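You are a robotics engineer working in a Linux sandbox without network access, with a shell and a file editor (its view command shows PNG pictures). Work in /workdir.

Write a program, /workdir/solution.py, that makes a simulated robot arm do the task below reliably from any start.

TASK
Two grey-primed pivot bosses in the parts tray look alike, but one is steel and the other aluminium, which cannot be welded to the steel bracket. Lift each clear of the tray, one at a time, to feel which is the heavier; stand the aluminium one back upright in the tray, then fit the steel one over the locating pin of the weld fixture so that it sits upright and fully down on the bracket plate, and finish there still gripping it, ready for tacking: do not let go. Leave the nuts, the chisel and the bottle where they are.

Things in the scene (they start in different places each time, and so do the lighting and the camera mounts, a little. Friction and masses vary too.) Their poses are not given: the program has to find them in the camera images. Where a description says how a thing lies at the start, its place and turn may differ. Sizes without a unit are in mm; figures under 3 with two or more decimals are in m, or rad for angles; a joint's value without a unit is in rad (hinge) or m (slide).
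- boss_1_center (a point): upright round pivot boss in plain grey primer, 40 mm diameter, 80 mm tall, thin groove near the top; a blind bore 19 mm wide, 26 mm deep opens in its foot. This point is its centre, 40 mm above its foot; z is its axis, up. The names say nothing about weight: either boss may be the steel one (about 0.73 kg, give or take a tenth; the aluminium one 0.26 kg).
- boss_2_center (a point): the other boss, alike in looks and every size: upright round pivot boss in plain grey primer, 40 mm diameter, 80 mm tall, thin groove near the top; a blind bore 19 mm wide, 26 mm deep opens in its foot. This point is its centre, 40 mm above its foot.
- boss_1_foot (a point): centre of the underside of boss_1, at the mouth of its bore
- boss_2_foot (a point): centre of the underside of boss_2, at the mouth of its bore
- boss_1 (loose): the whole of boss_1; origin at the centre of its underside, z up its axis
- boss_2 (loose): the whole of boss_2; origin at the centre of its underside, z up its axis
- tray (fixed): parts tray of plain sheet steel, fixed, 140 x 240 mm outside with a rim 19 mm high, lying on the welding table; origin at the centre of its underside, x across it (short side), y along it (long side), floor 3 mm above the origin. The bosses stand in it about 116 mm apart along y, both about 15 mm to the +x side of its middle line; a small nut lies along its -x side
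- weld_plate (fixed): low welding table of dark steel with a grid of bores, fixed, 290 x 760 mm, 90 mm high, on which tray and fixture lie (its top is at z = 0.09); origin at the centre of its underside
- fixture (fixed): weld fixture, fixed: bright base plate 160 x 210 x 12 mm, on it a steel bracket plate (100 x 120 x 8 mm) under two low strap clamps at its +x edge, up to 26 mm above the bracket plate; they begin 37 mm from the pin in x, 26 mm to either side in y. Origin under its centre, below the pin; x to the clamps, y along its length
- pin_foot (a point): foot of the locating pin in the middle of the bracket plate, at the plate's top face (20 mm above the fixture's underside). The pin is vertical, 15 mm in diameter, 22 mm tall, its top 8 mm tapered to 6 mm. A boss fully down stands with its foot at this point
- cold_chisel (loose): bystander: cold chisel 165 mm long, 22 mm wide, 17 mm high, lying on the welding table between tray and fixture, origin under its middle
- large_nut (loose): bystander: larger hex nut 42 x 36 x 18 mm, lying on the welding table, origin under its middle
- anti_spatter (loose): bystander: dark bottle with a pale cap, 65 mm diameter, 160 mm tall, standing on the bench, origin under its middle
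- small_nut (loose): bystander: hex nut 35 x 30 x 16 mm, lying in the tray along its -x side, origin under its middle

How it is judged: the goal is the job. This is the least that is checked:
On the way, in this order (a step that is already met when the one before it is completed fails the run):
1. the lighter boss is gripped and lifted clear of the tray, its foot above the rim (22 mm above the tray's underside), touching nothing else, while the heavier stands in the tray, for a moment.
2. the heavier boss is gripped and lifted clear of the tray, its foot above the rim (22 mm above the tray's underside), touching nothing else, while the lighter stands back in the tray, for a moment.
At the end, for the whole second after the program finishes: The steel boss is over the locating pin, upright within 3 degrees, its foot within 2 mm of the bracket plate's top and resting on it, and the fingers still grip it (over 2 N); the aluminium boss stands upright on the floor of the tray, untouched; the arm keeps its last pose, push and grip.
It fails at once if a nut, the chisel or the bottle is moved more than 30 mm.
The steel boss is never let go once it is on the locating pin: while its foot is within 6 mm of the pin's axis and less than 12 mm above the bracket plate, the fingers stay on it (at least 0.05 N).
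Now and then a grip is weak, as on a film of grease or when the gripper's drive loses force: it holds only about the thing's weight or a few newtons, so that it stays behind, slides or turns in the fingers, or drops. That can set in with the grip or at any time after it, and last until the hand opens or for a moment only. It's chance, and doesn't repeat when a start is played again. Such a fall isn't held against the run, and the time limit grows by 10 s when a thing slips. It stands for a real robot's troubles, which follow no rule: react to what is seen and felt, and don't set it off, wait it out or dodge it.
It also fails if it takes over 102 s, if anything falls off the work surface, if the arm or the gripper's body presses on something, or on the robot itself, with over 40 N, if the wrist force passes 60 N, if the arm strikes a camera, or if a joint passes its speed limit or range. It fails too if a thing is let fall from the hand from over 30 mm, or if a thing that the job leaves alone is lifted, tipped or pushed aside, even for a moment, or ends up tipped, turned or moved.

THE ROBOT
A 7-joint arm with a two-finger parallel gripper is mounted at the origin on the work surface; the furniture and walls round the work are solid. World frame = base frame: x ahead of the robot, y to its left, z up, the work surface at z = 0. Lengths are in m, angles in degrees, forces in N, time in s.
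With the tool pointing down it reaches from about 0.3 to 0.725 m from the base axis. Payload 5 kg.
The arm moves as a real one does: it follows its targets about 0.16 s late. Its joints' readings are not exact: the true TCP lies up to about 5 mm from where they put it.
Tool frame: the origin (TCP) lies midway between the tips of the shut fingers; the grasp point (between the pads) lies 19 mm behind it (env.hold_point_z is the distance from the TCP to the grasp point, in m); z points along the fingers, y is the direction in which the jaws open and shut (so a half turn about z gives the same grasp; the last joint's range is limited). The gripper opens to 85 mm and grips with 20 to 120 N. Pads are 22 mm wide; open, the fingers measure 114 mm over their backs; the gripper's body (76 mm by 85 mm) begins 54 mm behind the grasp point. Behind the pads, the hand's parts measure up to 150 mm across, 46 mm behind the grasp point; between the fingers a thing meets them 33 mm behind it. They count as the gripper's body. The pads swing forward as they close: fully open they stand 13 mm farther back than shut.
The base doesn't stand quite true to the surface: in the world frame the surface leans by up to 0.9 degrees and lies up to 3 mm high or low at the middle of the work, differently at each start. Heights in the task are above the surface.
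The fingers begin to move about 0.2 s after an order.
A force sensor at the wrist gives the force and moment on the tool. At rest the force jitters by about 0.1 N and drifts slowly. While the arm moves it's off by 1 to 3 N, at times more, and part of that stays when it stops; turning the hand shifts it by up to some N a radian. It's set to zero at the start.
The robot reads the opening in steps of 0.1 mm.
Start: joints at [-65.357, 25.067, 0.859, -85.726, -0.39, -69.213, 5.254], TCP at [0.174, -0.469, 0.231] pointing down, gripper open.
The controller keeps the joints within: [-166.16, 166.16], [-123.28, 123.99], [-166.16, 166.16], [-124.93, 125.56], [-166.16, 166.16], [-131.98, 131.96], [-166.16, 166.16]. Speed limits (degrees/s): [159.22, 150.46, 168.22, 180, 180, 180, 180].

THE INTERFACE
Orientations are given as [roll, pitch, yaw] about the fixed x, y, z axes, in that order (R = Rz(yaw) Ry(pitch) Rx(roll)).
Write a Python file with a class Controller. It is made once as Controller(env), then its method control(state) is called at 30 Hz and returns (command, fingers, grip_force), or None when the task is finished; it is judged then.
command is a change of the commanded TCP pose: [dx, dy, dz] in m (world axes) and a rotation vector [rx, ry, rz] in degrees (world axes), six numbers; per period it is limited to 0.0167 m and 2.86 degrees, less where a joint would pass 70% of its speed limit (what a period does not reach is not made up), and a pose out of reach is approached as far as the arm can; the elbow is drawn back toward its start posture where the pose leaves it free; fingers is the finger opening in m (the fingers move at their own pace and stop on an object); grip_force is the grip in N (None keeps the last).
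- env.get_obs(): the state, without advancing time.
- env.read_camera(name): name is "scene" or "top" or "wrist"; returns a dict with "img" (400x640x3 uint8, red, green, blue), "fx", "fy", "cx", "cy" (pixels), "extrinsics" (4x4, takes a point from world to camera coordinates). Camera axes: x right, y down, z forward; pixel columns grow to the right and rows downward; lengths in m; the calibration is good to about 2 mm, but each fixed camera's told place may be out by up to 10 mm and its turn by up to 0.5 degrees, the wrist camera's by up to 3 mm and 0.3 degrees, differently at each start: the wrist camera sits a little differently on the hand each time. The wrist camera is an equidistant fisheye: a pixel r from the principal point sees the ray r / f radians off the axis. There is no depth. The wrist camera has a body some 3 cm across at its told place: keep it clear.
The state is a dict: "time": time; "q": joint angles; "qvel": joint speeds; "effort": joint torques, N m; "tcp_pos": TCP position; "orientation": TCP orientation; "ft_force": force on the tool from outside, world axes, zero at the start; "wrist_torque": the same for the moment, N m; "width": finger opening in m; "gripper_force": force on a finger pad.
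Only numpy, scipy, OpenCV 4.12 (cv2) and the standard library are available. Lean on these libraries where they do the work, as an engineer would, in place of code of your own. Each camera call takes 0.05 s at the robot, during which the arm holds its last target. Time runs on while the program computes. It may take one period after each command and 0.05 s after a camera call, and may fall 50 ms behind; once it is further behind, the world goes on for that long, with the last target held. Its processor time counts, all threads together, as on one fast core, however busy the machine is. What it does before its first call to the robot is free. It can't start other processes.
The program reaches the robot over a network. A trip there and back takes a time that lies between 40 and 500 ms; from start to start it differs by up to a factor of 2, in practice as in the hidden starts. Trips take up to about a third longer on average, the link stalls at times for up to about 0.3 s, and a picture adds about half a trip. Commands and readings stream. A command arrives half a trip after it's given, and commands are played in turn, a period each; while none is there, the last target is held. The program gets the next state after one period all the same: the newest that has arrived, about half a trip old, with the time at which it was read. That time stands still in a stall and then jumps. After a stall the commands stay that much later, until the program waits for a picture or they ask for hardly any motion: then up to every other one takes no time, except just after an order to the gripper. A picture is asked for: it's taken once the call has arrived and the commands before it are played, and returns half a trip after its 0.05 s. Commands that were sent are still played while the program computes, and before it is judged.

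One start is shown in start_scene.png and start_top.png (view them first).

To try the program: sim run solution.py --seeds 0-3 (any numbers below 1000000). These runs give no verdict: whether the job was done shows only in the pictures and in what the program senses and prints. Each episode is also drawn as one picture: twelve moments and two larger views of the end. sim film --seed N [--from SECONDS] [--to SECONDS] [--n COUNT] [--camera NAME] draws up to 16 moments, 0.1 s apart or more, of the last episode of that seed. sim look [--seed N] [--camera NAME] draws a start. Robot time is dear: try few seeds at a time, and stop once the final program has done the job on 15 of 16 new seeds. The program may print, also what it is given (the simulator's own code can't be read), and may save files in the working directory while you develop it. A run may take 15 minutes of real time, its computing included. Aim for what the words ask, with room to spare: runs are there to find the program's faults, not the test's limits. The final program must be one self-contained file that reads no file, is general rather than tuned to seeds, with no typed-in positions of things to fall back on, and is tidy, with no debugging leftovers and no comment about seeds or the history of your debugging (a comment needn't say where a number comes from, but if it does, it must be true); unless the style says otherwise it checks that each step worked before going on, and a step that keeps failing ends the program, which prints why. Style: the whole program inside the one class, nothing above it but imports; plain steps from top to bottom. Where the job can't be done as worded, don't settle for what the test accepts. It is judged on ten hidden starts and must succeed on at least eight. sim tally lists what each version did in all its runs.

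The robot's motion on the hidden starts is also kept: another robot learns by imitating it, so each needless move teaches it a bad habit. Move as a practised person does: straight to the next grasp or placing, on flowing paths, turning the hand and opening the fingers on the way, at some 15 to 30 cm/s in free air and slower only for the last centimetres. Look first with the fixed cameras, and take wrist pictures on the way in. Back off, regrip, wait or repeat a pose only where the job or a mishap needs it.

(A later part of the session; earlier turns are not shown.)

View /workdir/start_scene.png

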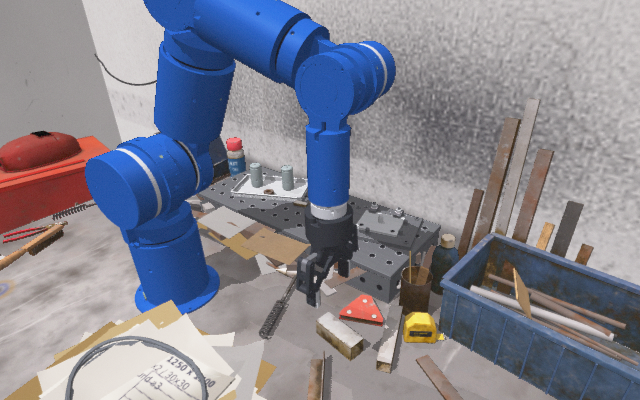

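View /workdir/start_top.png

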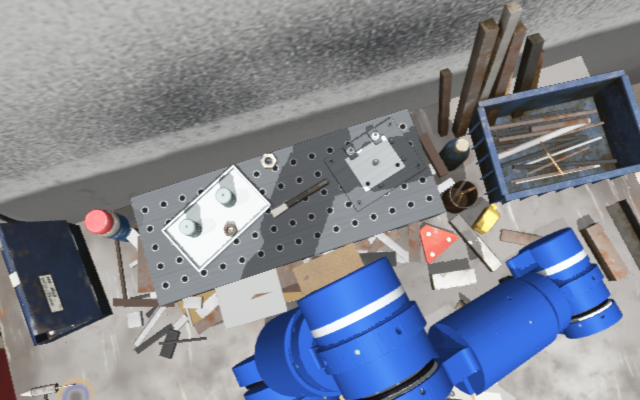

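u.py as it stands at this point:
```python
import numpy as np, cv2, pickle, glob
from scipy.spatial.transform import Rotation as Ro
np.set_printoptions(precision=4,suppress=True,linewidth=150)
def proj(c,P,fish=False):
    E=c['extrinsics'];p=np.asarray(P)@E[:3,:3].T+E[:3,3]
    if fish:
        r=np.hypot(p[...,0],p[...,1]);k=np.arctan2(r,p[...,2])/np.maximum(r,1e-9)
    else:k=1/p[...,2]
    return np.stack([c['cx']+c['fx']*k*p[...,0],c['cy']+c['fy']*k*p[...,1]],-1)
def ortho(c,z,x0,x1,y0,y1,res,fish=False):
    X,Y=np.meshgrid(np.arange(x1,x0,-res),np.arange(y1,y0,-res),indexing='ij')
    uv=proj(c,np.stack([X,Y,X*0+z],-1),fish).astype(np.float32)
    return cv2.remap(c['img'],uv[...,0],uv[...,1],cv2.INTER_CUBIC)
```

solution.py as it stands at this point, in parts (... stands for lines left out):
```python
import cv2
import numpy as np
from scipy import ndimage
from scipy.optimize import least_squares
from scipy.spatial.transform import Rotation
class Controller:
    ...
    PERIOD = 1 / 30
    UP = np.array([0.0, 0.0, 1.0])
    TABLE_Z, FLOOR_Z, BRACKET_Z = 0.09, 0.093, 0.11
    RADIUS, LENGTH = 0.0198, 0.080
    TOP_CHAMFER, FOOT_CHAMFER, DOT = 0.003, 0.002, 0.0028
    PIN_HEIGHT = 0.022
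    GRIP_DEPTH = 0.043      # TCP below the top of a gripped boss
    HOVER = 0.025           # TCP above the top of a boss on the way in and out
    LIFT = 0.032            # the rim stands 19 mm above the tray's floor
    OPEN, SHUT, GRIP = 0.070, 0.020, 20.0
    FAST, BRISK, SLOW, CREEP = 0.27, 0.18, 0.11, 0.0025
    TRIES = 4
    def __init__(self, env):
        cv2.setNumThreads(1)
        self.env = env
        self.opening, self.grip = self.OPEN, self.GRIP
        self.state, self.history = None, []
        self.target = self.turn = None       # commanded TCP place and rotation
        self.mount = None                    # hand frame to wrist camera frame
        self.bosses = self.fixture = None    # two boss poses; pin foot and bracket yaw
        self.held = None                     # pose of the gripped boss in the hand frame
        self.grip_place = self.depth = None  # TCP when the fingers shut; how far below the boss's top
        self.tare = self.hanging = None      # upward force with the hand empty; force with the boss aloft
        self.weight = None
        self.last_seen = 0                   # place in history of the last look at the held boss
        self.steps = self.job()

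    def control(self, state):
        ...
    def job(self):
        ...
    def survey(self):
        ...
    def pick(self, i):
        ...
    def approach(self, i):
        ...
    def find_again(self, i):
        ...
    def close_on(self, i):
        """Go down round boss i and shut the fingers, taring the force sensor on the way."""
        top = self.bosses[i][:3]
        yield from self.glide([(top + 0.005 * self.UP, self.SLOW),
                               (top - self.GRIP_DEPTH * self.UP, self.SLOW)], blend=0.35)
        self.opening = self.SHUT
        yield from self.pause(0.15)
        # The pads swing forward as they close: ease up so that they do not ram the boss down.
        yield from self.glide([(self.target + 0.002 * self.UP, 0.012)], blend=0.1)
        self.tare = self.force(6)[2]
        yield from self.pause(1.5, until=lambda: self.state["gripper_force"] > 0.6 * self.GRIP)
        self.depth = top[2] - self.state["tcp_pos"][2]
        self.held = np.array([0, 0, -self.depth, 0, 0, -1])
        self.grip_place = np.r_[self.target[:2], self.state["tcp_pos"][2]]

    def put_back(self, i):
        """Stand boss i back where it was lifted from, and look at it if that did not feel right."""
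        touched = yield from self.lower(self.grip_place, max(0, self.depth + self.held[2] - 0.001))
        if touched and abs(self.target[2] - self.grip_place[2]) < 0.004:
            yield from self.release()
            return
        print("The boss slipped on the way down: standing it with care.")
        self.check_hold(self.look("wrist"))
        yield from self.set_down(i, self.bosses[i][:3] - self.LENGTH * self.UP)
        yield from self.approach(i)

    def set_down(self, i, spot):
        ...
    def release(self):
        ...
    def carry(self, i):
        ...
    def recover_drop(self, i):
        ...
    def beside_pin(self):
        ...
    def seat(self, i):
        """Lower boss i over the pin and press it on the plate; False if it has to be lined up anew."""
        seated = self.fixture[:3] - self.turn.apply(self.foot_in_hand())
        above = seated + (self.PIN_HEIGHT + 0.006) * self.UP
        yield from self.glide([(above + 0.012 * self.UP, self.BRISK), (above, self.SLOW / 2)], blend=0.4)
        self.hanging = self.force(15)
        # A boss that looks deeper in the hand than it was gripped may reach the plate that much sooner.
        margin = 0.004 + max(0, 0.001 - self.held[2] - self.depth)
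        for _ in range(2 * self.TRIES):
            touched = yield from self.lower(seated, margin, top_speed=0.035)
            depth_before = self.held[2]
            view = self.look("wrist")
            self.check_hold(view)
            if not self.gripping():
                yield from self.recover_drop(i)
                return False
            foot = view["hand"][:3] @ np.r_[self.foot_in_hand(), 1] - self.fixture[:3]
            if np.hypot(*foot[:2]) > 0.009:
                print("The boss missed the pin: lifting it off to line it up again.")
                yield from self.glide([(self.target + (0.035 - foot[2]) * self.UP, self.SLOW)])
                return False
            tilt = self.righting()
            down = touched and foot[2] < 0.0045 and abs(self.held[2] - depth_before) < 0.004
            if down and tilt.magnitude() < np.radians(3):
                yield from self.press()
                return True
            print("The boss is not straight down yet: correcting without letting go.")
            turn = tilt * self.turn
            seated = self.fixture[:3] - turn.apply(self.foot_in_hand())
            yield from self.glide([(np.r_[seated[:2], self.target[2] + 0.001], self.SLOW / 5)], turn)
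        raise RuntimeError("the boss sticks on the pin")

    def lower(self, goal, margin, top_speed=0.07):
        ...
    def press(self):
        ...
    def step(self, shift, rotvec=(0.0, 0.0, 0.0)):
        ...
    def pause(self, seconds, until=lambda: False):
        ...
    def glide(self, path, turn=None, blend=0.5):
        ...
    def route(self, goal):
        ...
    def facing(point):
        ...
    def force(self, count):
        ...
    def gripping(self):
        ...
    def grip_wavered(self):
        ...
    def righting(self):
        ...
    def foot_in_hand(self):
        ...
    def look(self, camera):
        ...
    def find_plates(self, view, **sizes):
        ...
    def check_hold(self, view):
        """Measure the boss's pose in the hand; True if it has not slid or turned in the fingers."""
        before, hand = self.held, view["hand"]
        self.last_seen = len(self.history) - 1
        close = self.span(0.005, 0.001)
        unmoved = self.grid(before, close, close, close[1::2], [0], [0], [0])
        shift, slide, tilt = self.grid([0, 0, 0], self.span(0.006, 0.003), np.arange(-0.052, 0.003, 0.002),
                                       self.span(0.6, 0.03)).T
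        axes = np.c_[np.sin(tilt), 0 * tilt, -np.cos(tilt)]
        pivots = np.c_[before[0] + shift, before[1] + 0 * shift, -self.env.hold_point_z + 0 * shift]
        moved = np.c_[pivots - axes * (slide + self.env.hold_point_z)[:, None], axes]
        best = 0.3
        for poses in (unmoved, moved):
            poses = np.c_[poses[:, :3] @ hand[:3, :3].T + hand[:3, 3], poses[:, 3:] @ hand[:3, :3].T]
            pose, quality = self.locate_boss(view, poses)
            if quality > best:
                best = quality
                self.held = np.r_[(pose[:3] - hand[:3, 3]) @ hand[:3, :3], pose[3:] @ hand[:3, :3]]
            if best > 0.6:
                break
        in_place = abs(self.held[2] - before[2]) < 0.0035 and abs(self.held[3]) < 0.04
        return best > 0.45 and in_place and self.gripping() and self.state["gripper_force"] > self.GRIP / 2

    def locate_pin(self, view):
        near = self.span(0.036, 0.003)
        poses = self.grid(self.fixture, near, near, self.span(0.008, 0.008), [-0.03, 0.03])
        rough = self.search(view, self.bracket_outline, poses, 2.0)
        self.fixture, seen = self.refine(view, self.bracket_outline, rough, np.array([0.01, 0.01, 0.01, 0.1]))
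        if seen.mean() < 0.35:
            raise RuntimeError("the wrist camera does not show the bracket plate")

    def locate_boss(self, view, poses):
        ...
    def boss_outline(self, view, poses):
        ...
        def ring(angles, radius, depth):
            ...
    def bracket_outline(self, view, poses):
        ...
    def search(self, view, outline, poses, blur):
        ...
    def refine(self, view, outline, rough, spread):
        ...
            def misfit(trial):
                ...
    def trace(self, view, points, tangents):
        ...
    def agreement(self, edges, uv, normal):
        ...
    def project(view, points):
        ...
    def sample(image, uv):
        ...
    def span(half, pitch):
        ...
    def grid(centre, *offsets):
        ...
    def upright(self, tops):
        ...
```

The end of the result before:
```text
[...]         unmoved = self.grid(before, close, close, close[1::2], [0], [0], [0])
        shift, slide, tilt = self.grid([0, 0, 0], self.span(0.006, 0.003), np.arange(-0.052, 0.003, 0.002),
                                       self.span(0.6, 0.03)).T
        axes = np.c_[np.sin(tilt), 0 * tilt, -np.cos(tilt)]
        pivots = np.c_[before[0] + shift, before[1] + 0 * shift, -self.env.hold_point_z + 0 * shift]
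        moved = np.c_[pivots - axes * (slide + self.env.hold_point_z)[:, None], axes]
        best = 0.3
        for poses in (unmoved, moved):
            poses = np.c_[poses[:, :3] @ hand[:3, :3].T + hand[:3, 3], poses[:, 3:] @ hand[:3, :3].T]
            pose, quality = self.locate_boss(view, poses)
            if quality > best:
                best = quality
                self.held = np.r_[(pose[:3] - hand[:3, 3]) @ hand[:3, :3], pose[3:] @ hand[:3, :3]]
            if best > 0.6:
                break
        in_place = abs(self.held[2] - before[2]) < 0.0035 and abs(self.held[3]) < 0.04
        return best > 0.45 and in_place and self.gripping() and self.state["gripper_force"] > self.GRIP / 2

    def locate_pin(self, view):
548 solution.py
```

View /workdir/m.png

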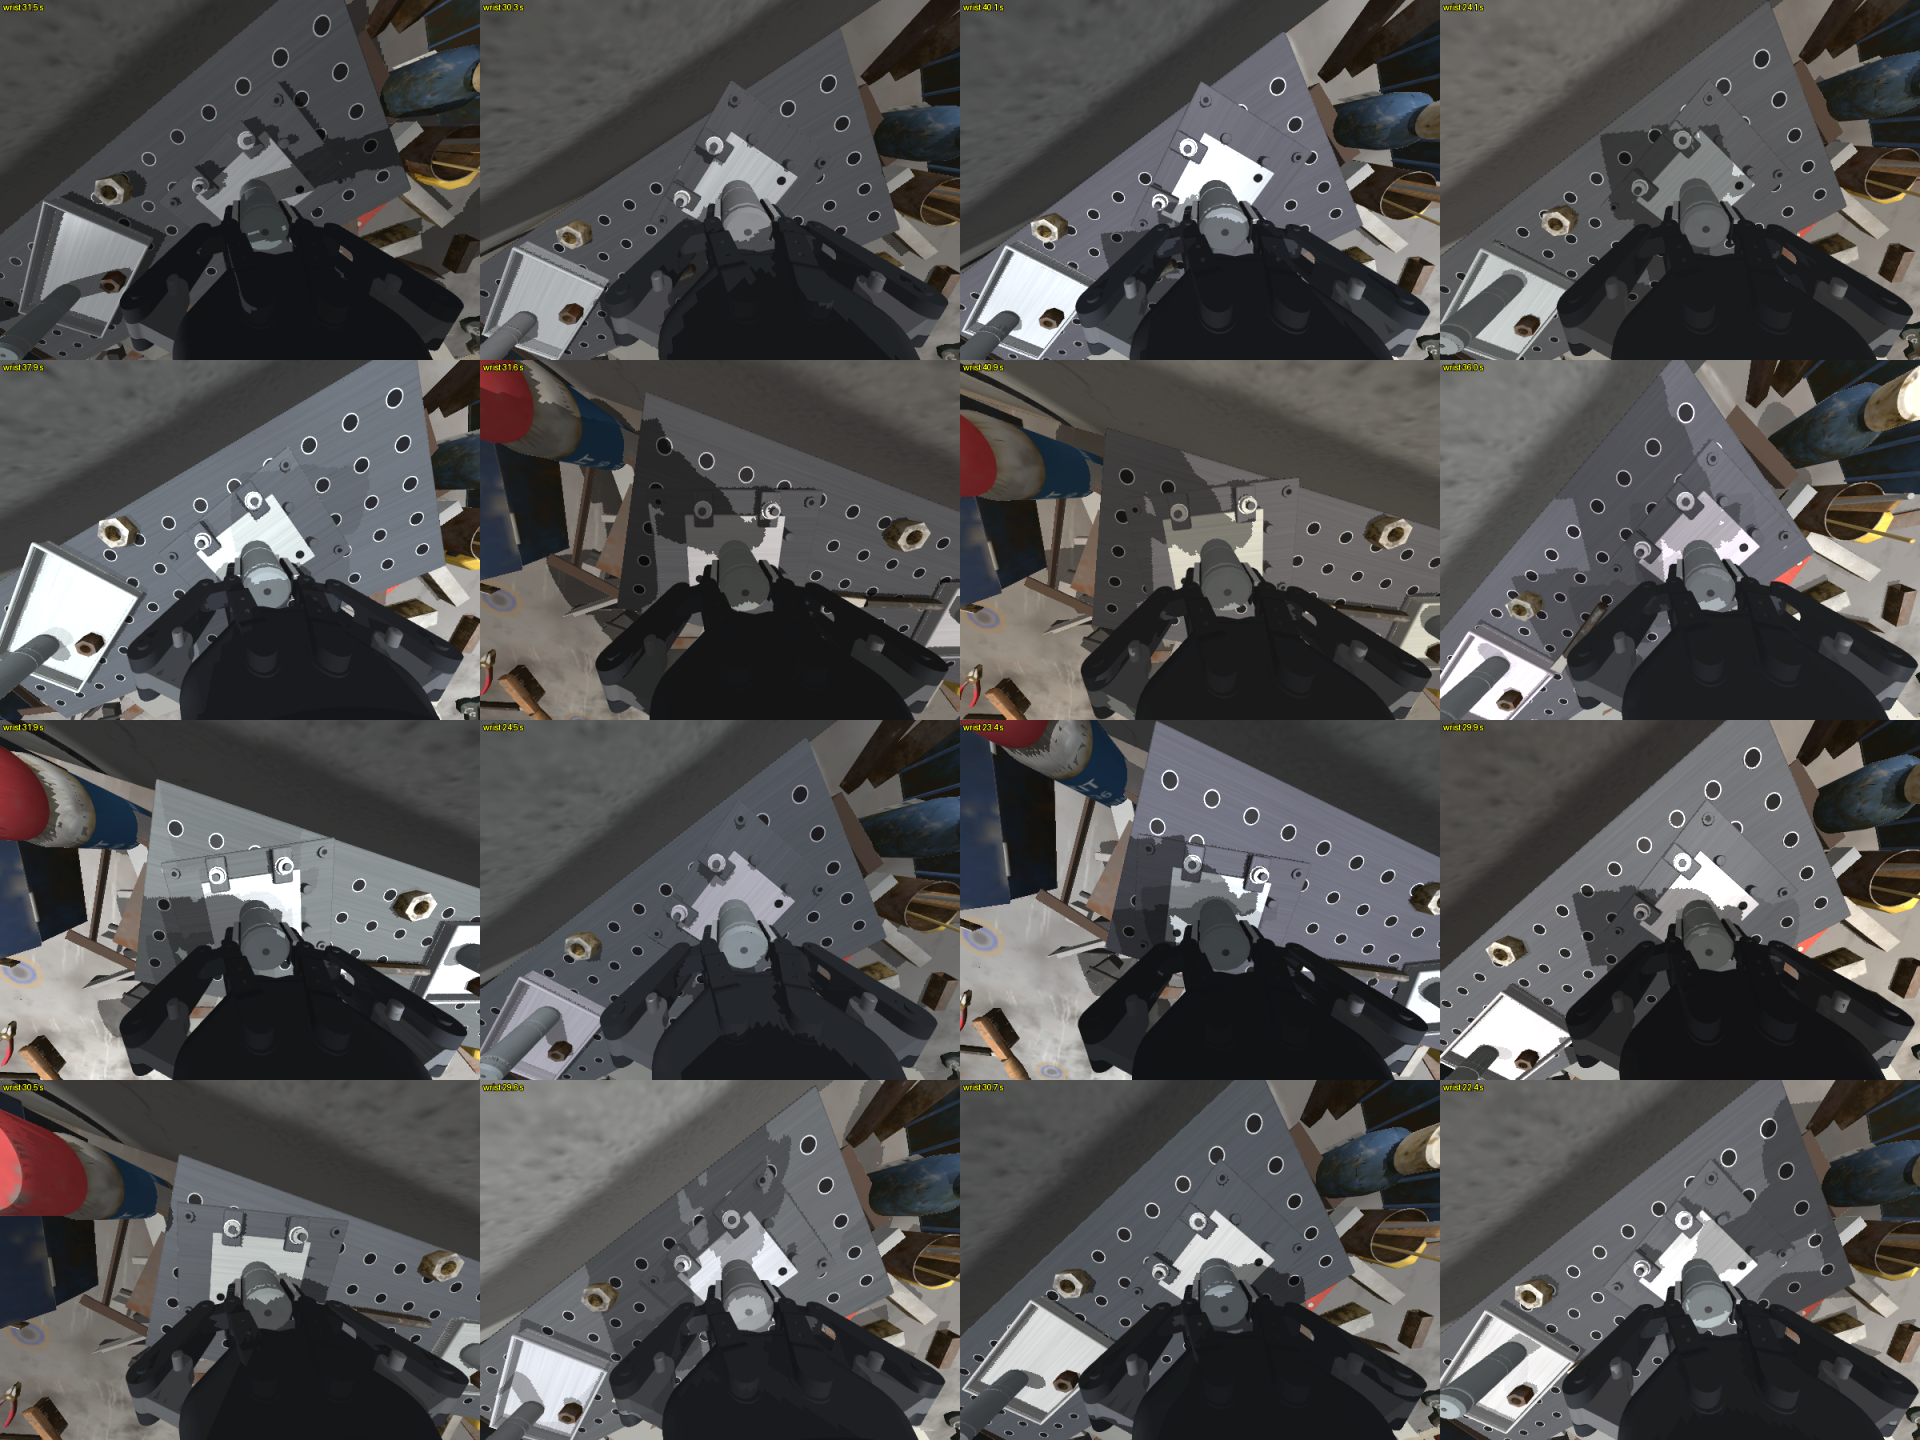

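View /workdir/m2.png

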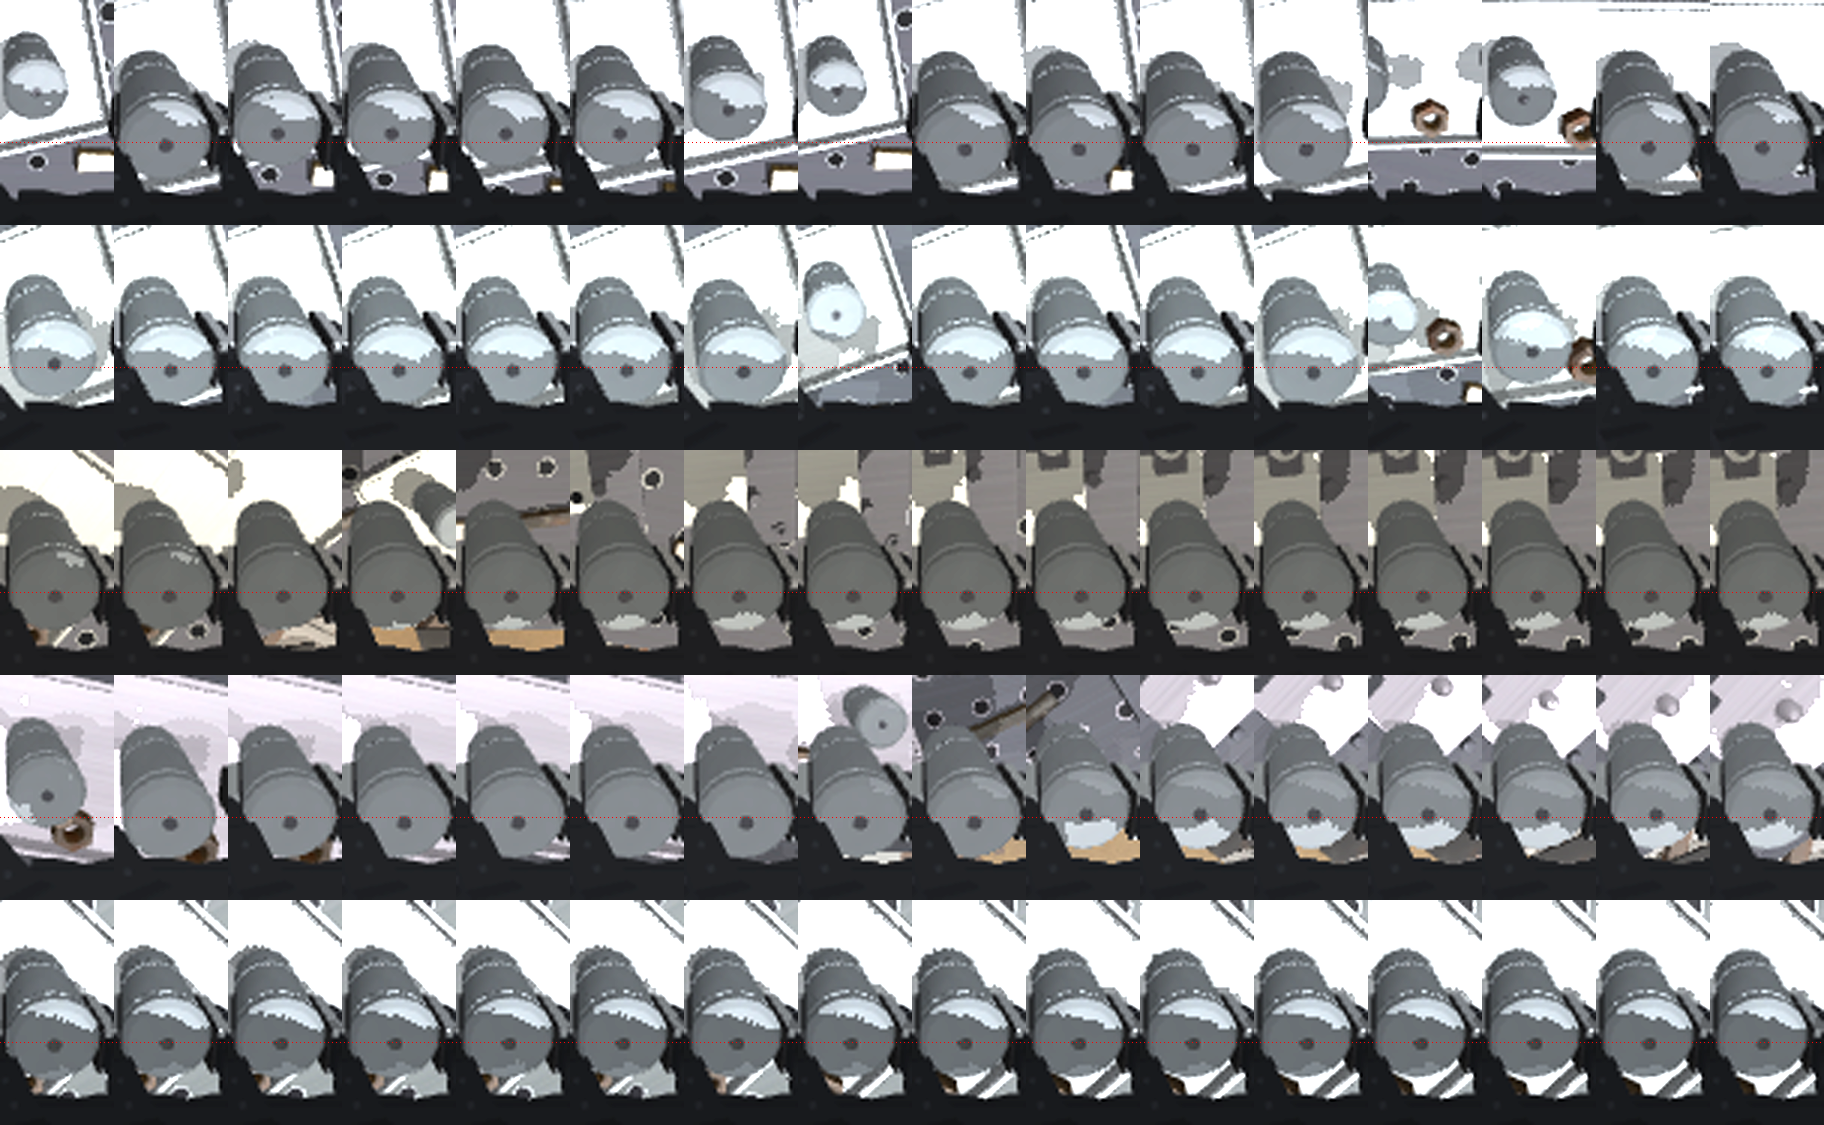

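```bash
cd /workdir; cp solution.py v2.py; cat solution.py wrap.txt > dev.py; sim run dev.py --seeds 604,606,608 | tee o.log; sim tally | tail -1
```

```text
seed 604: ran (56.22 s, 0.52 s of it while the program computed)
  peaks (forces smoothed over 0.04 s; joint_speed as a share of its limit): {'wrist_N': 28.78, 'joint_speed': 0.19}
  printed:
      4.0 boss [ 0.4805  0.1886  0.1791  0.0261 -0.0049  0.9998] q 0.88 dot 12
      6.6 boss [ 0.4796  0.186   0.2073  0.007  -0.0125  0.9999] q 0.77 dot 9
         held [-0.0019  0.0018 -0.0375  0.0038  0.0139 -0.9999] False
    The grip did not hold: standing the boss down to grip it again.
      11.8 lower True [ 0.2468 -0.3383 -3.9395] lat 1.5
      13.2 boss [ 0.4828  0.1899  0.1788  0.0221 -0.0049  0.9998] q 0.88 dot 12
      15.9 boss [ 0.4831  0.1881  0.209   0.0035 -0.0084  0.9999] q 0.67 dot 12
         held [-0.0011  0.0014 -0.0403  0.0068  0.0093 -0.9999] True
      18.8 lower True [ 0.3269 -0.7078  0.2099] lat 2.6
      20.5 boss [ 0.3923  0.2736  0.1798  0.0235 -0.0044  0.9998] q 0.94 dot 12
      23.1 boss [ 0.3925  0.2717  0.2022 -0.006  -0.0056  1.    ] q 0.78 dot 9
         held [-0.0009  0.0014 -0.0313 -0.0048  0.0011 -1.    ] False
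    The grip did not hold: standing the boss down to grip it again.
      27.6 lower True [ 0.1914 -0.3329 -2.2989] lat 1.4
      28.9 boss [ 0.3941  0.2745  0.1807  0.0215 -0.0033  0.9999] q 0.94 dot 12
      31.4 boss [ 0.3942  0.2732  0.2113  0.0096 -0.0058  0.9999] q 0.69 dot 12
         held [-0.0011  0.0012 -0.0401  0.0106  0.0084 -0.9999] True
    The bosses weigh 6.8 N and 2.8 N.
      34.2 lower True [ 0.2278 -0.3875  0.1354] lat 1.6
      35.9 boss [ 0.4843  0.189   0.179   0.0218 -0.0026  0.9999] q 0.86 dot 12
      38.6 boss [ 0.4838  0.1874  0.2102  0.0114 -0.0034  0.9999] q 0.72 dot 12
         held [-0.0013  0.0011 -0.0413  0.0136  0.007  -0.9999] True
      40.8 boss [ 0.4759 -0.0513  0.2452  0.0106  0.0037  0.9999] q 0.80 dot 12
         held [-0.0019  0.0014 -0.0337  0.0106 -0.0045 -0.9999] False
      40.8 brac [ 0.4935 -0.0957  0.1109  0.4819] q 0.69 dot 12
    The boss has shifted in the fingers: standing it beside the pin to grip it again.
      44.4 lower True [ 0.1006 -0.4133  0.7111] lat 0.9
      45.6 boss [ 0.4781 -0.062   0.1934  0.0174 -0.0085  0.9998] q 0.86 dot 12
      48.2 boss [ 0.4773 -0.0633  0.2251  0.0088 -0.0027  0.9999] q 0.78 dot 11
         held [-0.0012  0.0013 -0.0413  0.0147 -0.0005 -0.9999] True
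      49.4 boss [ 0.4692 -0.059   0.2526  0.0043  0.0021  1.    ] q 0.75 dot 12
         held [-0.0012  0.0012 -0.0415  0.0162 -0.0017 -0.9999] True
      49.4 brac [ 0.4931 -0.0953  0.1114  0.4826] q 0.74 dot 12
      54.0 lower True [ 0.0845 -0.4238  0.8467] lat 2.9
      54.0 boss [ 0.495  -0.096   0.1926  0.0185 -0.0049  0.9998] q 0.80 dot 12
         held [-0.0008  0.0011 -0.042   0.0214  0.0016 -0.9998] True
    Done: the steel boss is seated on the pin and held.
    d/run_1799219963258.pkl
seed 606: ran (30.79 s, 0.68 s of it while the program computed)
  peaks (forces smoothed over 0.04 s; joint_speed as a share of its limit): {'wrist_N': 20.2, 'joint_speed': 0.23}
  printed:
      3.4 boss [ 0.551  -0.2352  0.1763 -0.0052 -0.0132  0.9999] q 0.97 dot 10
      6.0 boss [ 0.5516 -0.2368  0.2094 -0.0094 -0.0033  0.9999] q 0.89 dot 12
         held [ 0.0011  0.0007 -0.043  -0.0053  0.0073 -1.    ] True
      8.3 lower True [-0.075  -0.3577  0.0183] lat 2.7
      10.2 boss [ 0.4921 -0.1347  0.1766 -0.0053 -0.0131  0.9999] q 1.00 dot 12
      12.9 boss [ 0.4926 -0.1358  0.21   -0.0082 -0.0052  0.9999] q 0.86 dot 12
         held [-0.      0.0007 -0.0425 -0.0016  0.0067 -1.    ] True
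    The bosses weigh 7.3 N and 2.8 N.
      15.2 lower True [ 0.1809 -0.4511  0.0448] lat 1.9
      17.1 boss [ 0.5524 -0.2362  0.1759 -0.0052 -0.0132  0.9999] q 0.95 dot 10
      20.0 boss [ 0.5517 -0.2373  0.2096 -0.0053 -0.0058  0.9999] q 0.78 dot 10
         held [-0.0006  0.0007 -0.0435  0.0011  0.0077 -1.    ] True
      23.3 boss [ 0.4023  0.2081  0.2544 -0.0022 -0.0063  1.    ] q 0.78 dot 11
         held [-0.0008  0.0007 -0.0432  0.0016  0.0053 -1.    ] True
      23.3 brac [0.4071 0.2546 0.1172 0.675 ] q 0.75 dot 6
      28.6 lower True [-0.0752 -0.5352 -0.4672] lat 3.2
      28.6 boss [ 0.4073  0.2538  0.197   0.0035 -0.0064  1.    ] q 0.83 dot 12
         held [-0.0007  0.0006 -0.0436  0.0006  0.0075 -1.    ] True
    Done: the steel boss is seated on the pin and held.
    d/run_1799219850339.pkl
seed 608: ran (28.79 s, 0.33 s of it while the program computed)
  peaks (forces smoothed over 0.04 s; joint_speed as a share of its limit): {'wrist_N': 15.18, 'joint_speed': 0.23}
  printed:
      3.1 boss [ 0.5879 -0.1769  0.1771  0.0119 -0.0213  0.9998] q 0.83 dot 7
      5.9 boss [ 0.5898 -0.1773  0.2096  0.0042 -0.0134  0.9999] q 0.83 dot 12
         held [ 0.0012 -0.0003 -0.042   0.0118  0.0115 -0.9999] True
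      8.0 lower True [-0.095  -0.3947  0.0568] lat 1.9
      9.8 boss [ 0.5212 -0.0726  0.1781  0.0119 -0.0201  0.9998] q 0.88 dot 10
      12.5 boss [ 0.5225 -0.0724  0.2115  0.0067 -0.0123  0.9999] q 0.86 dot 12
         held [ 0.0004 -0.0004 -0.0425  0.013   0.0106 -0.9999] True
    The bosses weigh 7.0 N and 2.4 N.
      14.8 lower True [ 0.1787 -0.4408  0.0388] lat 1.2
      16.6 boss [ 0.5895 -0.1769  0.1767  0.0077 -0.0199  0.9998] q 0.86 dot 12
      19.3 boss [ 0.5892 -0.1772  0.2091  0.0053 -0.0116  0.9999] q 0.89 dot 12
         held [-0.0006 -0.0003 -0.0421  0.0125  0.0101 -0.9999] True
      22.3 boss [ 0.4017  0.2087  0.2533  0.0101 -0.0025  0.9999] q 0.80 dot 12
         held [-0.0005 -0.0004 -0.0422  0.012   0.007  -0.9999] True
      22.3 brac [0.3949 0.2582 0.1196 0.7174] q 0.74 dot 6
      26.7 lower True [ 0.0824 -0.4256  0.8652] lat 1.8
      26.7 boss [ 0.3958  0.2574  0.2001  0.0154 -0.0055  0.9999] q 0.81 dot 12
         held [-0.0009 -0.0002 -0.042   0.0108  0.0133 -0.9999] True
    Done: the steel boss is seated on the pin and held.
    d/run_1799219845610.pkl
seed 604 drawn, picture: /workdir/pics/film_76_604.png
seed 606 drawn, picture: /workdir/pics/film_76_606.png
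seed 608 drawn, picture: /workdir/pics/film_76_608.png
3 run
version 25, dev.py: 3 runs, on seeds 604,606,608; peak wrist force 29 N, highest fall 0 mm, largest shift of a thing to be left alone 511 mm
```

```bash
cd /workdir; python3 - <<'E'
from u import *
from solution import Controller
class Env:
    hold_point_z=.0187
    def read_camera(s,n):return s.p
e=Env();c=Controller(e);c.mount=np.eye(4)
def fit(P,x):
    e.p=P[x[0]];return c.refine(c.look('wrist'),c.boss_outline,x[2],np.repeat([.01,.02],3))[0]
A=[];B=[];cam=np.array([.072,-.0206,-.1436])
for f in sorted(glob.glob('d/run_*'))[4:]:
    if '392970' in f:continue
    L,P,F=pickle.load(open(f,'rb'));F=[x for x in F if x[1][:2]=='bo' and x[3]>.62];prev=None
    for x in F:
        H=P[x[0]]['hand'];t=P[x[0]]['t'];at=[l for l in L if l['time']<=t][-2]['at'];p=x[2];h=(p[:3]-H[:3,3])@H[:3,:3];tilt=(p[3:]@H[:3,:3])[0]
        if 'approach' in at or 'find' in at: hov=p;continue
        if at=='pick/pause':
            G=[l for l in L if l['time']<t and l['at'].startswith('pick/close_on')][-1];g=L[[id(l) for l in L].index(id(G))+1]
            before=(hov[:3]-g['tcp_pos'])@H[:3,:3];S=A
        else: before=prev;S=B
        ray=h-cam;r=h+ray*(before[0]-h[0])/ray[0];prev=h
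        S.append((round((r[2]-before[2])*1e3,1),round((h[2]-before[2])*1e3,1),round(tilt,3)))
for S in(A,B):
    S=np.array(sorted(S));k=np.abs(S[:,0])<2.5;print(len(S),S[k].mean(0),S[k].std(0),S[k].min(0),S[k].max(0));print(S[:3].tolist(),S[-10:].tolist())
E
```

```text
90 [-0.2023  0.3563  0.0032] [0.6619 1.3646 0.0086] [-1.6   -3.2   -0.014] [1.9   6.2   0.016]
[[-1.6, -1.3, 0.001], [-1.5, -1.7, 0.008], [-1.3, -0.6, 0.001]] [[0.8, -0.1, -0.014], [0.8, -0.0, 0.016], [0.9, 3.9, 0.004], [1.0, 1.3, 0.008], [1.1, 1.4, 0.008], [1.1, 2.8, -0.004], [1.9, 6.2, -0.005], [4.1, 4.3, -0.004], [4.7, 5.3, -0.009], [8.2, 11.0, -0.005]]
72 [0.0059 0.0074 0.0069] [0.2925 0.4836 0.0124] [-1.2   -1.    -0.011] [1.    2.5   0.061]
[[-1.2, -1.0, 0.012], [-0.5, -0.8, 0.013], [-0.4, -0.5, 0.017]] [[0.4, -0.1, 0.032], [0.4, 0.2, 0.02], [0.5, -0.2, 0.046], [0.6, 1.1, 0.024], [0.8, -0.1, 0.013], [1.0, 2.5, -0.004], [6.6, 7.5, 0.011], [6.7, 13.6, 0.022], [8.5, 17.4, 0.02], [32.2, 25.5, 0.06]]
```

```bash
cd /workdir; python3 - <<'E'
s=open('solution.py').read()
def R(a,b):
    global s
    assert s.count(a)==1,a
    s=s.replace(a,b)
a=s.index("        in_place = abs(");b=s.index("    def locate_pin")
s=s[:a]+'''        # One picture fixes bearings better than distance: take that from the boss's known place across the pads.
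        eye = np.linalg.inv(self.mount)[:3, 3]
        rays = np.array([self.held[:3], self.foot_in_hand()]) - eye
        farther = (before[0] - self.held[0]) * rays[0, 2] / rays[0, 0]
        top, foot = eye + rays * (1 + farther / rays[:, 2:])
        self.slide, turned = top[2] - before[2], np.degrees(np.arcsin(self.held[3]))
        in_place = best > 0.45 and abs(self.slide) < 0.003 and abs(farther) < 0.007 and abs(turned) < 2.3
        if in_place:
            self.held = np.r_[top, (top - foot) / np.linalg.norm(top - foot)]
            if self.gripping() and self.state["gripper_force"] > self.GRIP / 2:
                return True
        print(f"Doubtful grip: slid {1000 * self.slide:.0f} mm, turned {turned:.0f} degrees, "
              f"pad force {self.state['gripper_force']:.0f} N, picture match {best:.2f}.")
        return False

'''+s[b:]
R("""        self.depth = top[2] - self.state["tcp_pos"][2]
        self.held = np.array([0, 0, -self.depth, 0, 0, -1])
""","""        across, _, along = self.turn.inv().apply(top - self.state["tcp_pos"])
        self.held = np.array([across, 0, along, 0, 0, -1])
""")
R("max(0, self.depth + self.held[2] - 0.001)","max(0, self.slide)")
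R("""        # A boss that looks deeper in the hand than it was gripped may reach the plate that much sooner.
        margin = 0.004 + max(0, 0.001 - self.held[2] - self.depth)
""","")
R("self.lower(seated, margin, top_speed=0.035)\n            depth_before = self.held[2]\n","self.lower(seated, 0.0045, top_speed=0.035)\n")
R("abs(self.held[2] - depth_before) < 0.004","abs(self.slide) < 0.003")
R("        self.grip_place = self.depth = None  # TCP when the fingers shut; how far below the boss's top\n",
"        self.slide = 0.0                     # how far it had slid out at the last look\n        self.grip_place = None               # TCP when the fingers shut\n")
open('solution.py','w').write(s)
E
grep -n "self.depth" solution.py; python3 - <<'E'
from u import *
from solution import Controller
class Env:
    hold_point_z=.0187
    def read_camera(s,n):return s.p
e=Env();c=Controller(e);O=[]
for f in sorted(glob.glob('d/run_*'))[4:]:
    if '392970' in f:continue
    L,P,F=pickle.load(open(f,'rb'));c.mount=P[1]['extrinsics']@P[1]['hand'];br=[x for x in F if x[1][:2]=='br']
    if not br:continue
    k=br[-1][0];hov=[x for x in F if x[0]==k-2][0][2];t=P[k-1]['t'];j=max(i for i,l in enumerate(L) if l['time']<t and l['at'].startswith('pick/close_on'))+1
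    a=(hov[:3]-L[j]['tcp_pos'])@P[k-1]['hand'][:3,:3];c.held=np.array([a[0],0,a[2],0,0,-1]);r=[]
    for i in (k-1,k):
        e.p=P[i];c.state=dict(width=.04,gripper_force=20);r.append(c.check_hold(c.look('wrist')))
    foot=L[-1]['tcp_pos']+Ro.from_euler('xyz',L[-1]['orientation'],degrees=True).apply(c.foot_in_hand())-br[-1][2][:3]
    O.append(foot*1e3);print(f[-10:],r,(foot*1e3).round(1),c.held[3:5].round(3))
O=np.array(O);O=O[O[:,2]<5];print(O.mean(0),O.std(0))
E
```

```text
895784.pkl [True, True] [-0.2 -0.8  2.3] [0.005 0.007]
895906.pkl [True, True] [ 0.4 -0.2  1. ] [-0.007  0.007]
899972.pkl [True, True] [ 0.8 -0.2  0.4] [0.017 0.002]
949367.pkl [True, True] [ 3.  -0.7  2. ] [0.016 0.004]
965042.pkl [True, True] [ 0.6 -1.1  2. ] [-0.007  0.005]
976208.pkl [True, True] [ 0.4 -0.5  1.6] [ 0.011 -0.002]
193751.pkl [True, True] [ 0.4 -0.9  2.3] [-0.006  0.005]
193835.pkl [True, True] [ 0.6 -0.2 -0. ] [0.015 0.007]
207589.pkl [True, True] [ 0.3 -0.6  2.6] [0.018 0.002]
274362.pkl [True, True] [ 1.1 -0.3  2.6] [ 0.011 -0.001]
488244.pkl [True, True] [ 0.3 -0.5  2.6] [0.018 0.004]
700264.pkl [True, True] [ 0.6 -0.5  2.9] [0.019 0.003]
861895.pkl [True, True] [ 0.5 -0.6  2.2] [-0.006  0.005]
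870371.pkl [True, True] [ 0.  -0.3  1.4] [ 0.009 -0.01 ]
873977.pkl [True, True] [ 0.  -0.2  2.8] [0.018 0.004]
878218.pkl [True, True] [1.1 0.8 1.8] [-0.001 -0.002]
945972.pkl [True, True] [0.9 0.4 1.6] [ 0.008 -0.004]
947344.pkl [True, True] [ 0.4 -0.5  0.9] [0.    0.004]
949281.pkl [True, True] [-0.  -0.5  1.9] [-0.002 -0.001]
972247.pkl [True, True] [-0.3 -0.5  0.2] [-0.005  0.015]
128511.pkl [True, True] [ 0.7  0.2 20.3] [ 0.01  -0.005]
146825.pkl [True, True] [ 0.2 -0.6  1.7] [-0.007  0.005]
150123.pkl [True, True] [-0.  -0.3  1. ] [ 0.008 -0.01 ]
341098.pkl [True, True] [ 5.9  3.7 16. ] [ 0.01  -0.002]
860373.pkl [True, True] [ 0.4 -0.6  2.6] [-0.007  0.005]
729943.pkl [True, True] [ 0.4 -0.6  1.6] [ 0.012 -0.004]
766913.pkl [True, True] [ 0.1 -0.5  3. ] [-0.003 -0.007]
073815.pkl [True, True] [-0.1 -1.1 29.2] [ 0.011 -0.004]
087900.pkl [True, True] [ 0.7  0.1 -0.6] [-0.004  0.009]
845610.pkl [True, True] [ 0.4 -0.2  1.5] [0.015 0.006]
850339.pkl [True, True] [ 0.2 -0.3  0.3] [0.005 0.004]
963258.pkl [True, True] [ 1.  -0.7  2. ] [ 0.022 -0.004]
[ 0.4845 -0.4059  1.6658] [0.5866 0.3563 0.9171]
```

```bash
cd /workdir; sed -i 's/self.lower(seated, 0.0045,/self.lower(seated, 0.005,/; s/foot\[2\] < 0.0045/foot[2] < 0.005/' solution.py; sim run solution.py --seeds 700-707 | tee f1.log | grep -v 'drawn\|printed'
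```

```text
seed 700: ran (28.63 s, 0.4 s of it while the program computed)
  peaks (forces smoothed over 0.04 s; joint_speed as a share of its limit): {'wrist_N': 30.64, 'joint_speed': 0.23}
    The bosses weigh 6.9 N and 2.2 N.
    Done: the steel boss is seated on the pin and held.
seed 701: ran (28.98 s, 0.47 s of it while the program computed)
  peaks (forces smoothed over 0.04 s; joint_speed as a share of its limit): {'wrist_N': 17.95, 'joint_speed': 0.28}
    The bosses weigh 7.2 N and 2.5 N.
    Done: the steel boss is seated on the pin and held.
seed 702: ran (21.3 s, 0.6 s of it while the program computed)
  peaks (forces smoothed over 0.04 s; joint_speed as a share of its limit): {'wrist_N': 19.53, 'joint_speed': 0.19}
    The bosses weigh 2.3 N and 7.4 N.
    Done: the steel boss is seated on the pin and held.
seed 703: ran (34.73 s, 0.62 s of it while the program computed)
  peaks (forces smoothed over 0.04 s; joint_speed as a share of its limit): {'wrist_N': 18.36, 'joint_speed': 0.22}
    Doubtful grip: slid 5 mm, turned 0 degrees, pad force 21 N, picture match 0.73.
    The grip did not hold: standing the boss down to grip it again.
    The boss slipped on the way down: standing it with care.
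    Doubtful grip: slid 4 mm, turned 1 degrees, pad force 22 N, picture match 0.67.
    The bosses weigh 2.6 N and 6.6 N.
    Done: the steel boss is seated on the pin and held.
seed 704: ran (30.02 s, 0.39 s of it while the program computed)
  peaks (forces smoothed over 0.04 s; joint_speed as a share of its limit): {'wrist_N': 31.56, 'joint_speed': 0.19}
    The bosses weigh 7.0 N and 2.5 N.
    Done: the steel boss is seated on the pin and held.
seed 705: ran (22.38 s, 0.47 s of it while the program computed)
  peaks (forces smoothed over 0.04 s; joint_speed as a share of its limit): {'wrist_N': 23.38, 'joint_speed': 0.22}
    The bosses weigh 2.4 N and 7.0 N.
    Done: the steel boss is seated on the pin and held.
seed 706: ran (30.98 s, 0.51 s of it while the program computed)
  peaks (forces smoothed over 0.04 s; joint_speed as a share of its limit): {'wrist_N': 31.38, 'joint_speed': 0.19}
    The bosses weigh 7.0 N and 2.1 N.
    Done: the steel boss is seated on the pin and held.
seed 707: ran (30.9 s, 0.47 s of it while the program computed)
  peaks (forces smoothed over 0.04 s; joint_speed as a share of its limit): {'wrist_N': 31.83, 'joint_speed': 0.19}
    The bosses weigh 7.1 N and 2.7 N.
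    Done: the steel boss is seated on the pin and held.
8 run
```

```bash
cd /workdir; sim run solution.py --seeds 708-715 | tee f2.log | grep -v 'drawn\|printed'; sim tally | tail -1; python3 -c "
import cv2,numpy as np,re
F=re.findall(r'/workdir\S+png',open('f1.log').read()+open('f2.log').read())
T=[]
for f in F:
    a=cv2.imread(f);T.append(np.hstack([cv2.resize(a[675:,:600],(360,270),interpolation=cv2.INTER_AREA),cv2.resize(a[675:,600:],(360,270),interpolation=cv2.INTER_AREA)[:,:260]]))
T+=[T[0]*0]*2
cv2.imwrite('m.png',cv2.convertScaleAbs(np.vstack([np.hstack(T[i:i+3]) for i in range(0,18,3)]),alpha=1.25))"
```

View /workdir/m.png

```text
seed 708: ran (21.64 s, 0.43 s of it while the program computed)
  peaks (forces smoothed over 0.04 s; joint_speed as a share of its limit): {'wrist_N': 17.84, 'joint_speed': 0.19}
    The bosses weigh 2.5 N and 6.9 N.
    Done: the steel boss is seated on the pin and held.
seed 709: ran (29.29 s, 0.45 s of it while the program computed)
  peaks (forces smoothed over 0.04 s; joint_speed as a share of its limit): {'wrist_N': 39.47, 'joint_speed': 0.22}
    The bosses weigh 7.1 N and 2.3 N.
    Done: the steel boss is seated on the pin and held.
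seed 710: ran (25.1 s, 0.44 s of it while the program computed)
  peaks (forces smoothed over 0.04 s; joint_speed as a share of its limit): {'wrist_N': 27.02, 'joint_speed': 0.21}
    The bosses weigh 2.5 N and 7.4 N.
    Done: the steel boss is seated on the pin and held.
seed 711: ran (23.05 s, 0.42 s of it while the program computed)
  peaks (forces smoothed over 0.04 s; joint_speed as a share of its limit): {'wrist_N': 43.57, 'joint_speed': 0.22}
    The bosses weigh 2.4 N and 6.9 N.
    Done: the steel boss is seated on the pin and held.
seed 712: ran (21.67 s, 0.4 s of it while the program computed)
  peaks (forces smoothed over 0.04 s; joint_speed as a share of its limit): {'wrist_N': 19.04, 'joint_speed': 0.22}
    The bosses weigh 2.5 N and 6.2 N.
    Done: the steel boss is seated on the pin and held.
seed 713: ran (31.52 s, 0.44 s of it while the program computed)
  peaks (forces smoothed over 0.04 s; joint_speed as a share of its limit): {'wrist_N': 21.4, 'joint_speed': 0.23}
    The bosses weigh 6.8 N and 2.5 N.
    Done: the steel boss is seated on the pin and held.
seed 714: ran (42.07 s, 0.62 s of it while the program computed)
  peaks (forces smoothed over 0.04 s; joint_speed as a share of its limit): {'wrist_N': 29.82, 'joint_speed': 0.23}
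    The bosses weigh 6.7 N and 2.5 N.
    Doubtful grip: slid 3 mm, turned -0 degrees, pad force 30 N, picture match 0.72.
    The boss has shifted in the fingers: standing it beside the pin to grip it again.
    Done: the steel boss is seated on the pin and held.
seed 715: ran (26.72 s, 0.43 s of it while the program computed)
  peaks (forces smoothed over 0.04 s; joint_speed as a share of its limit): {'wrist_N': 19.02, 'joint_speed': 0.2}
    The boss slipped on the way down: standing it with care.
    The bosses weigh 2.6 N and 7.6 N.
    Done: the steel boss is seated on the pin and held.
8 run
version 26, solution.py as it stands: 16 runs, on seeds 700-715; peak wrist force 44 N, highest fall 1 mm, largest shift of a thing to be left alone 514 mm
```

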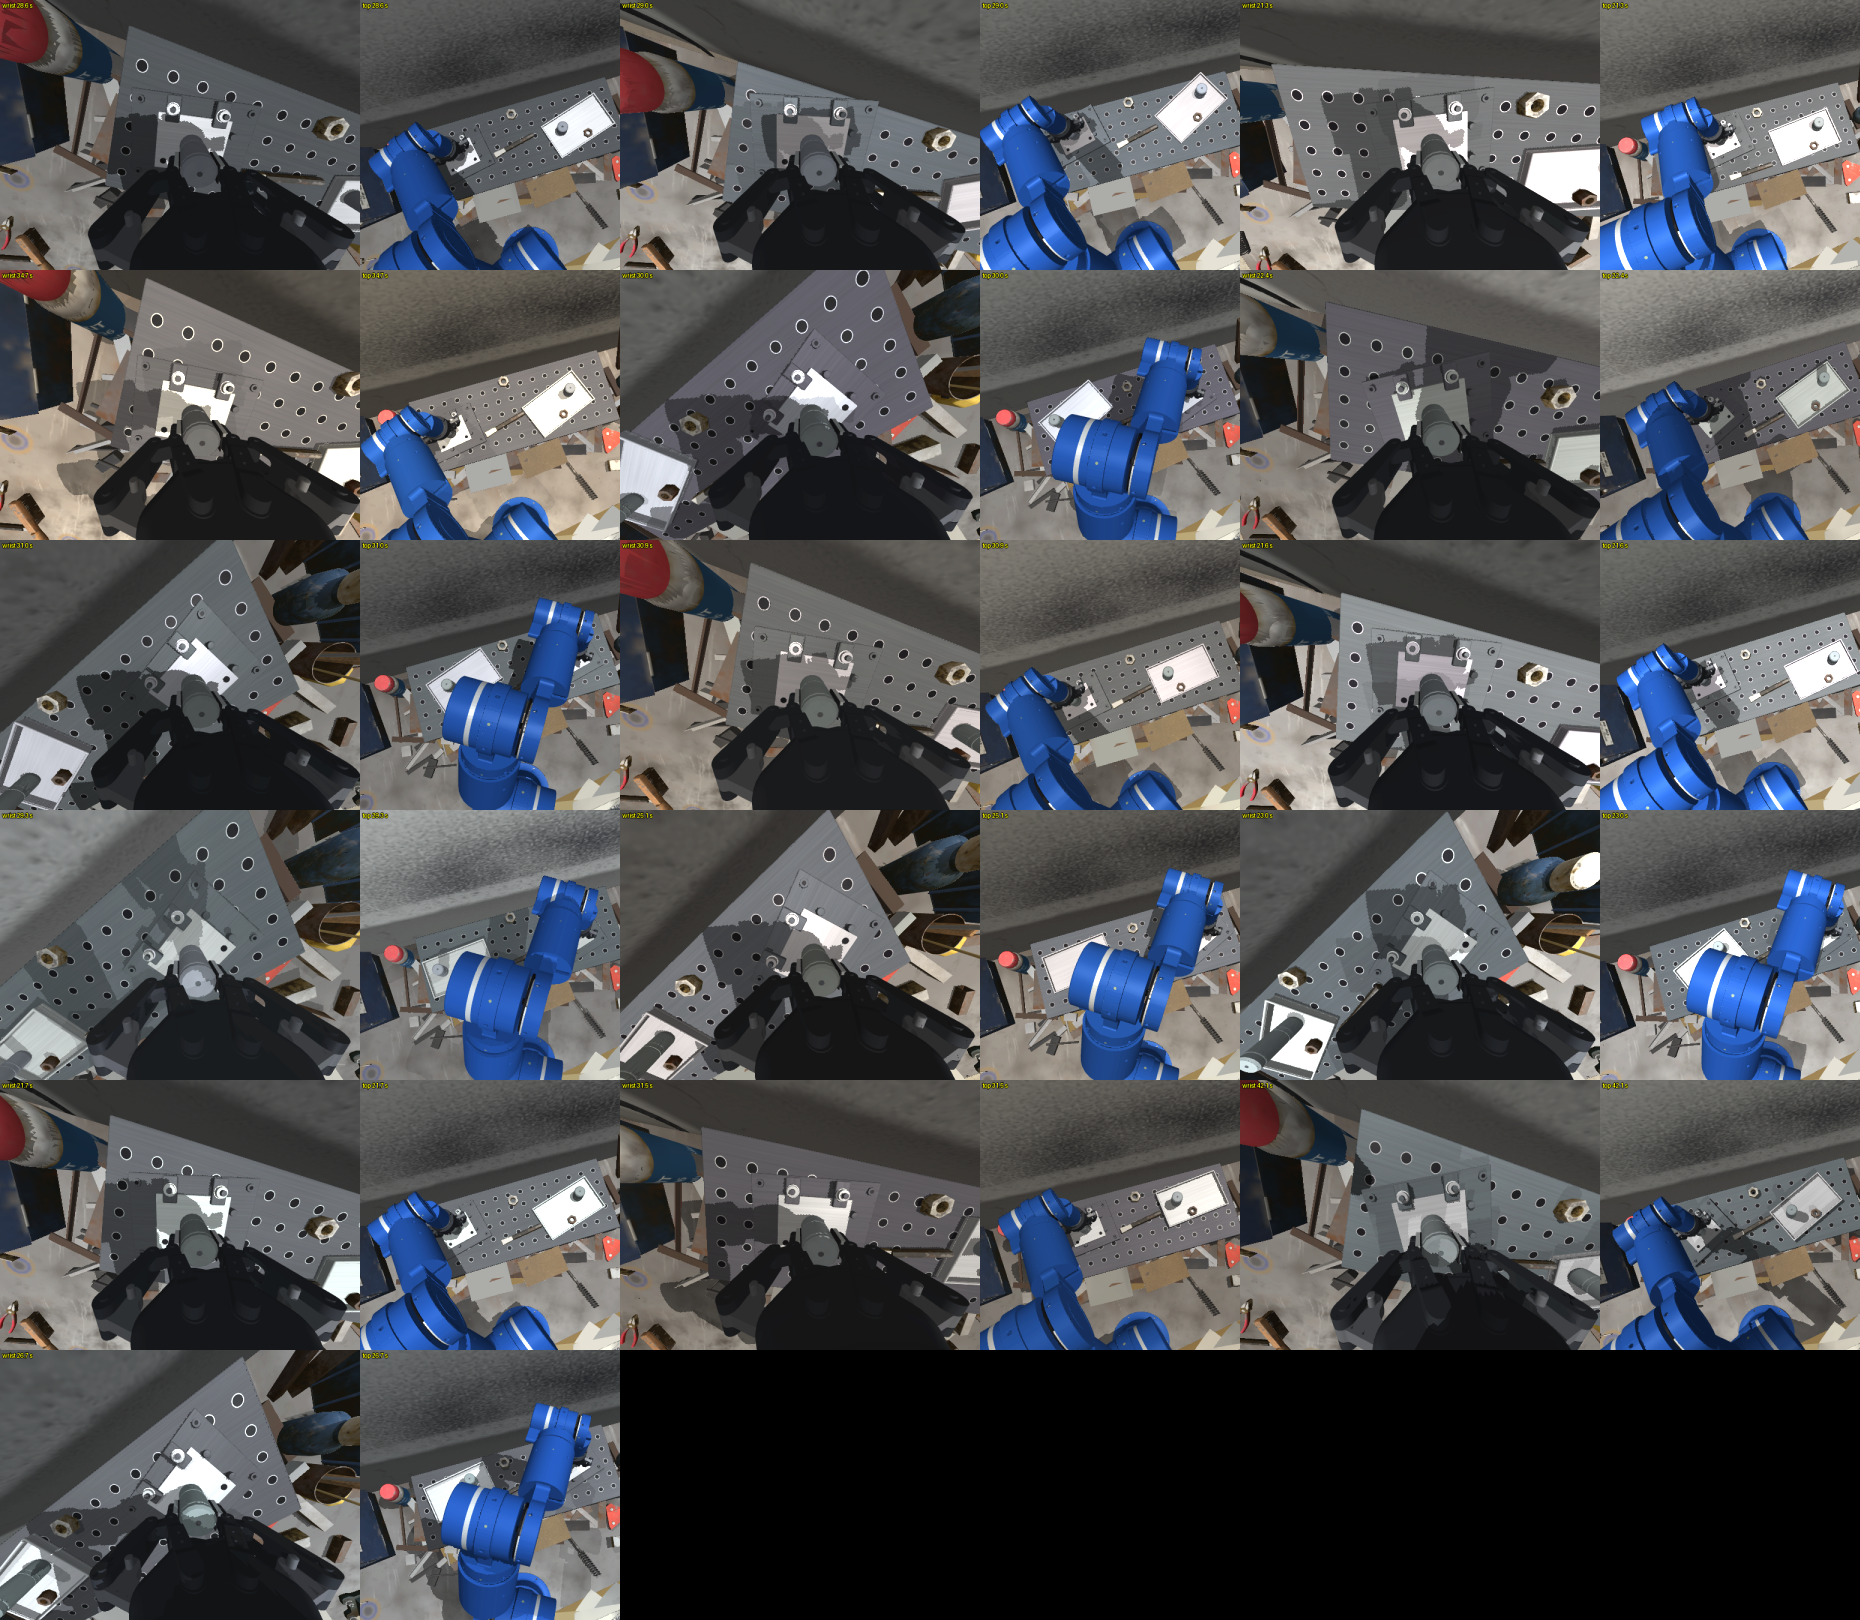

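```bash
cd /workdir; sim tally | tail -1; python3 -c "
import ast;t=ast.parse(open('solution.py').read());print([type(n).__name__ for n in t.body])"; grep -n -i 'seed\|debug\|pickle\|open(' solution.py; grep -n '#' solution.py; grep -c Done f1.log f2.log
```

```text
version 26, solution.py as it stands: 16 runs, on seeds 700-715; peak wrist force 44 N, highest fall 1 mm, largest shift of a thing to be left alone 514 mm
['Import', 'Import', 'ImportFrom', 'ImportFrom', 'ImportFrom', 'ClassDef']
21:    GRIP_DEPTH = 0.043      # TCP below the top of a gripped boss
22:    HOVER = 0.025           # TCP above the top of a boss on the way in and out
23:    LIFT = 0.032            # the rim stands 19 mm above the tray's floor
33:        self.target = self.turn = None       # commanded TCP place and rotation
34:        self.mount = None                    # hand frame to wrist camera frame
35:        self.bosses = self.fixture = None    # two boss poses; pin foot and bracket yaw
36:        self.held = None                     # pose of the gripped boss in the hand frame
37:        self.slide = 0.0                     # how far it had slid out at the last look
38:        self.grip_place = None               # TCP when the fingers shut
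39:        self.tare = self.hanging = None      # upward force with the hand empty; force with the boss aloft
41:        self.last_seen = 0                   # place in history of the last look at the held boss
55:    # ------------------------------------------------------------------ the job
61:        # The top camera is off by about the same amount for everything it saw.
150:        # The pads swing forward as they close: ease up so that they do not ram the boss down.
270:            if self.state["time"] == self.history[-3]["time"]:  # the link has stalled
294:    # ------------------------------------------------------------------ moving and feeling
362:    # ------------------------------------------------------------------ seeing
375:        # Doubled edge direction, saturating so that edges in shadow count like lit ones.
432:        # One picture fixes bearings better than distance: take that from the boss's known place across the pads.
f1.log:8
f2.log:8
```

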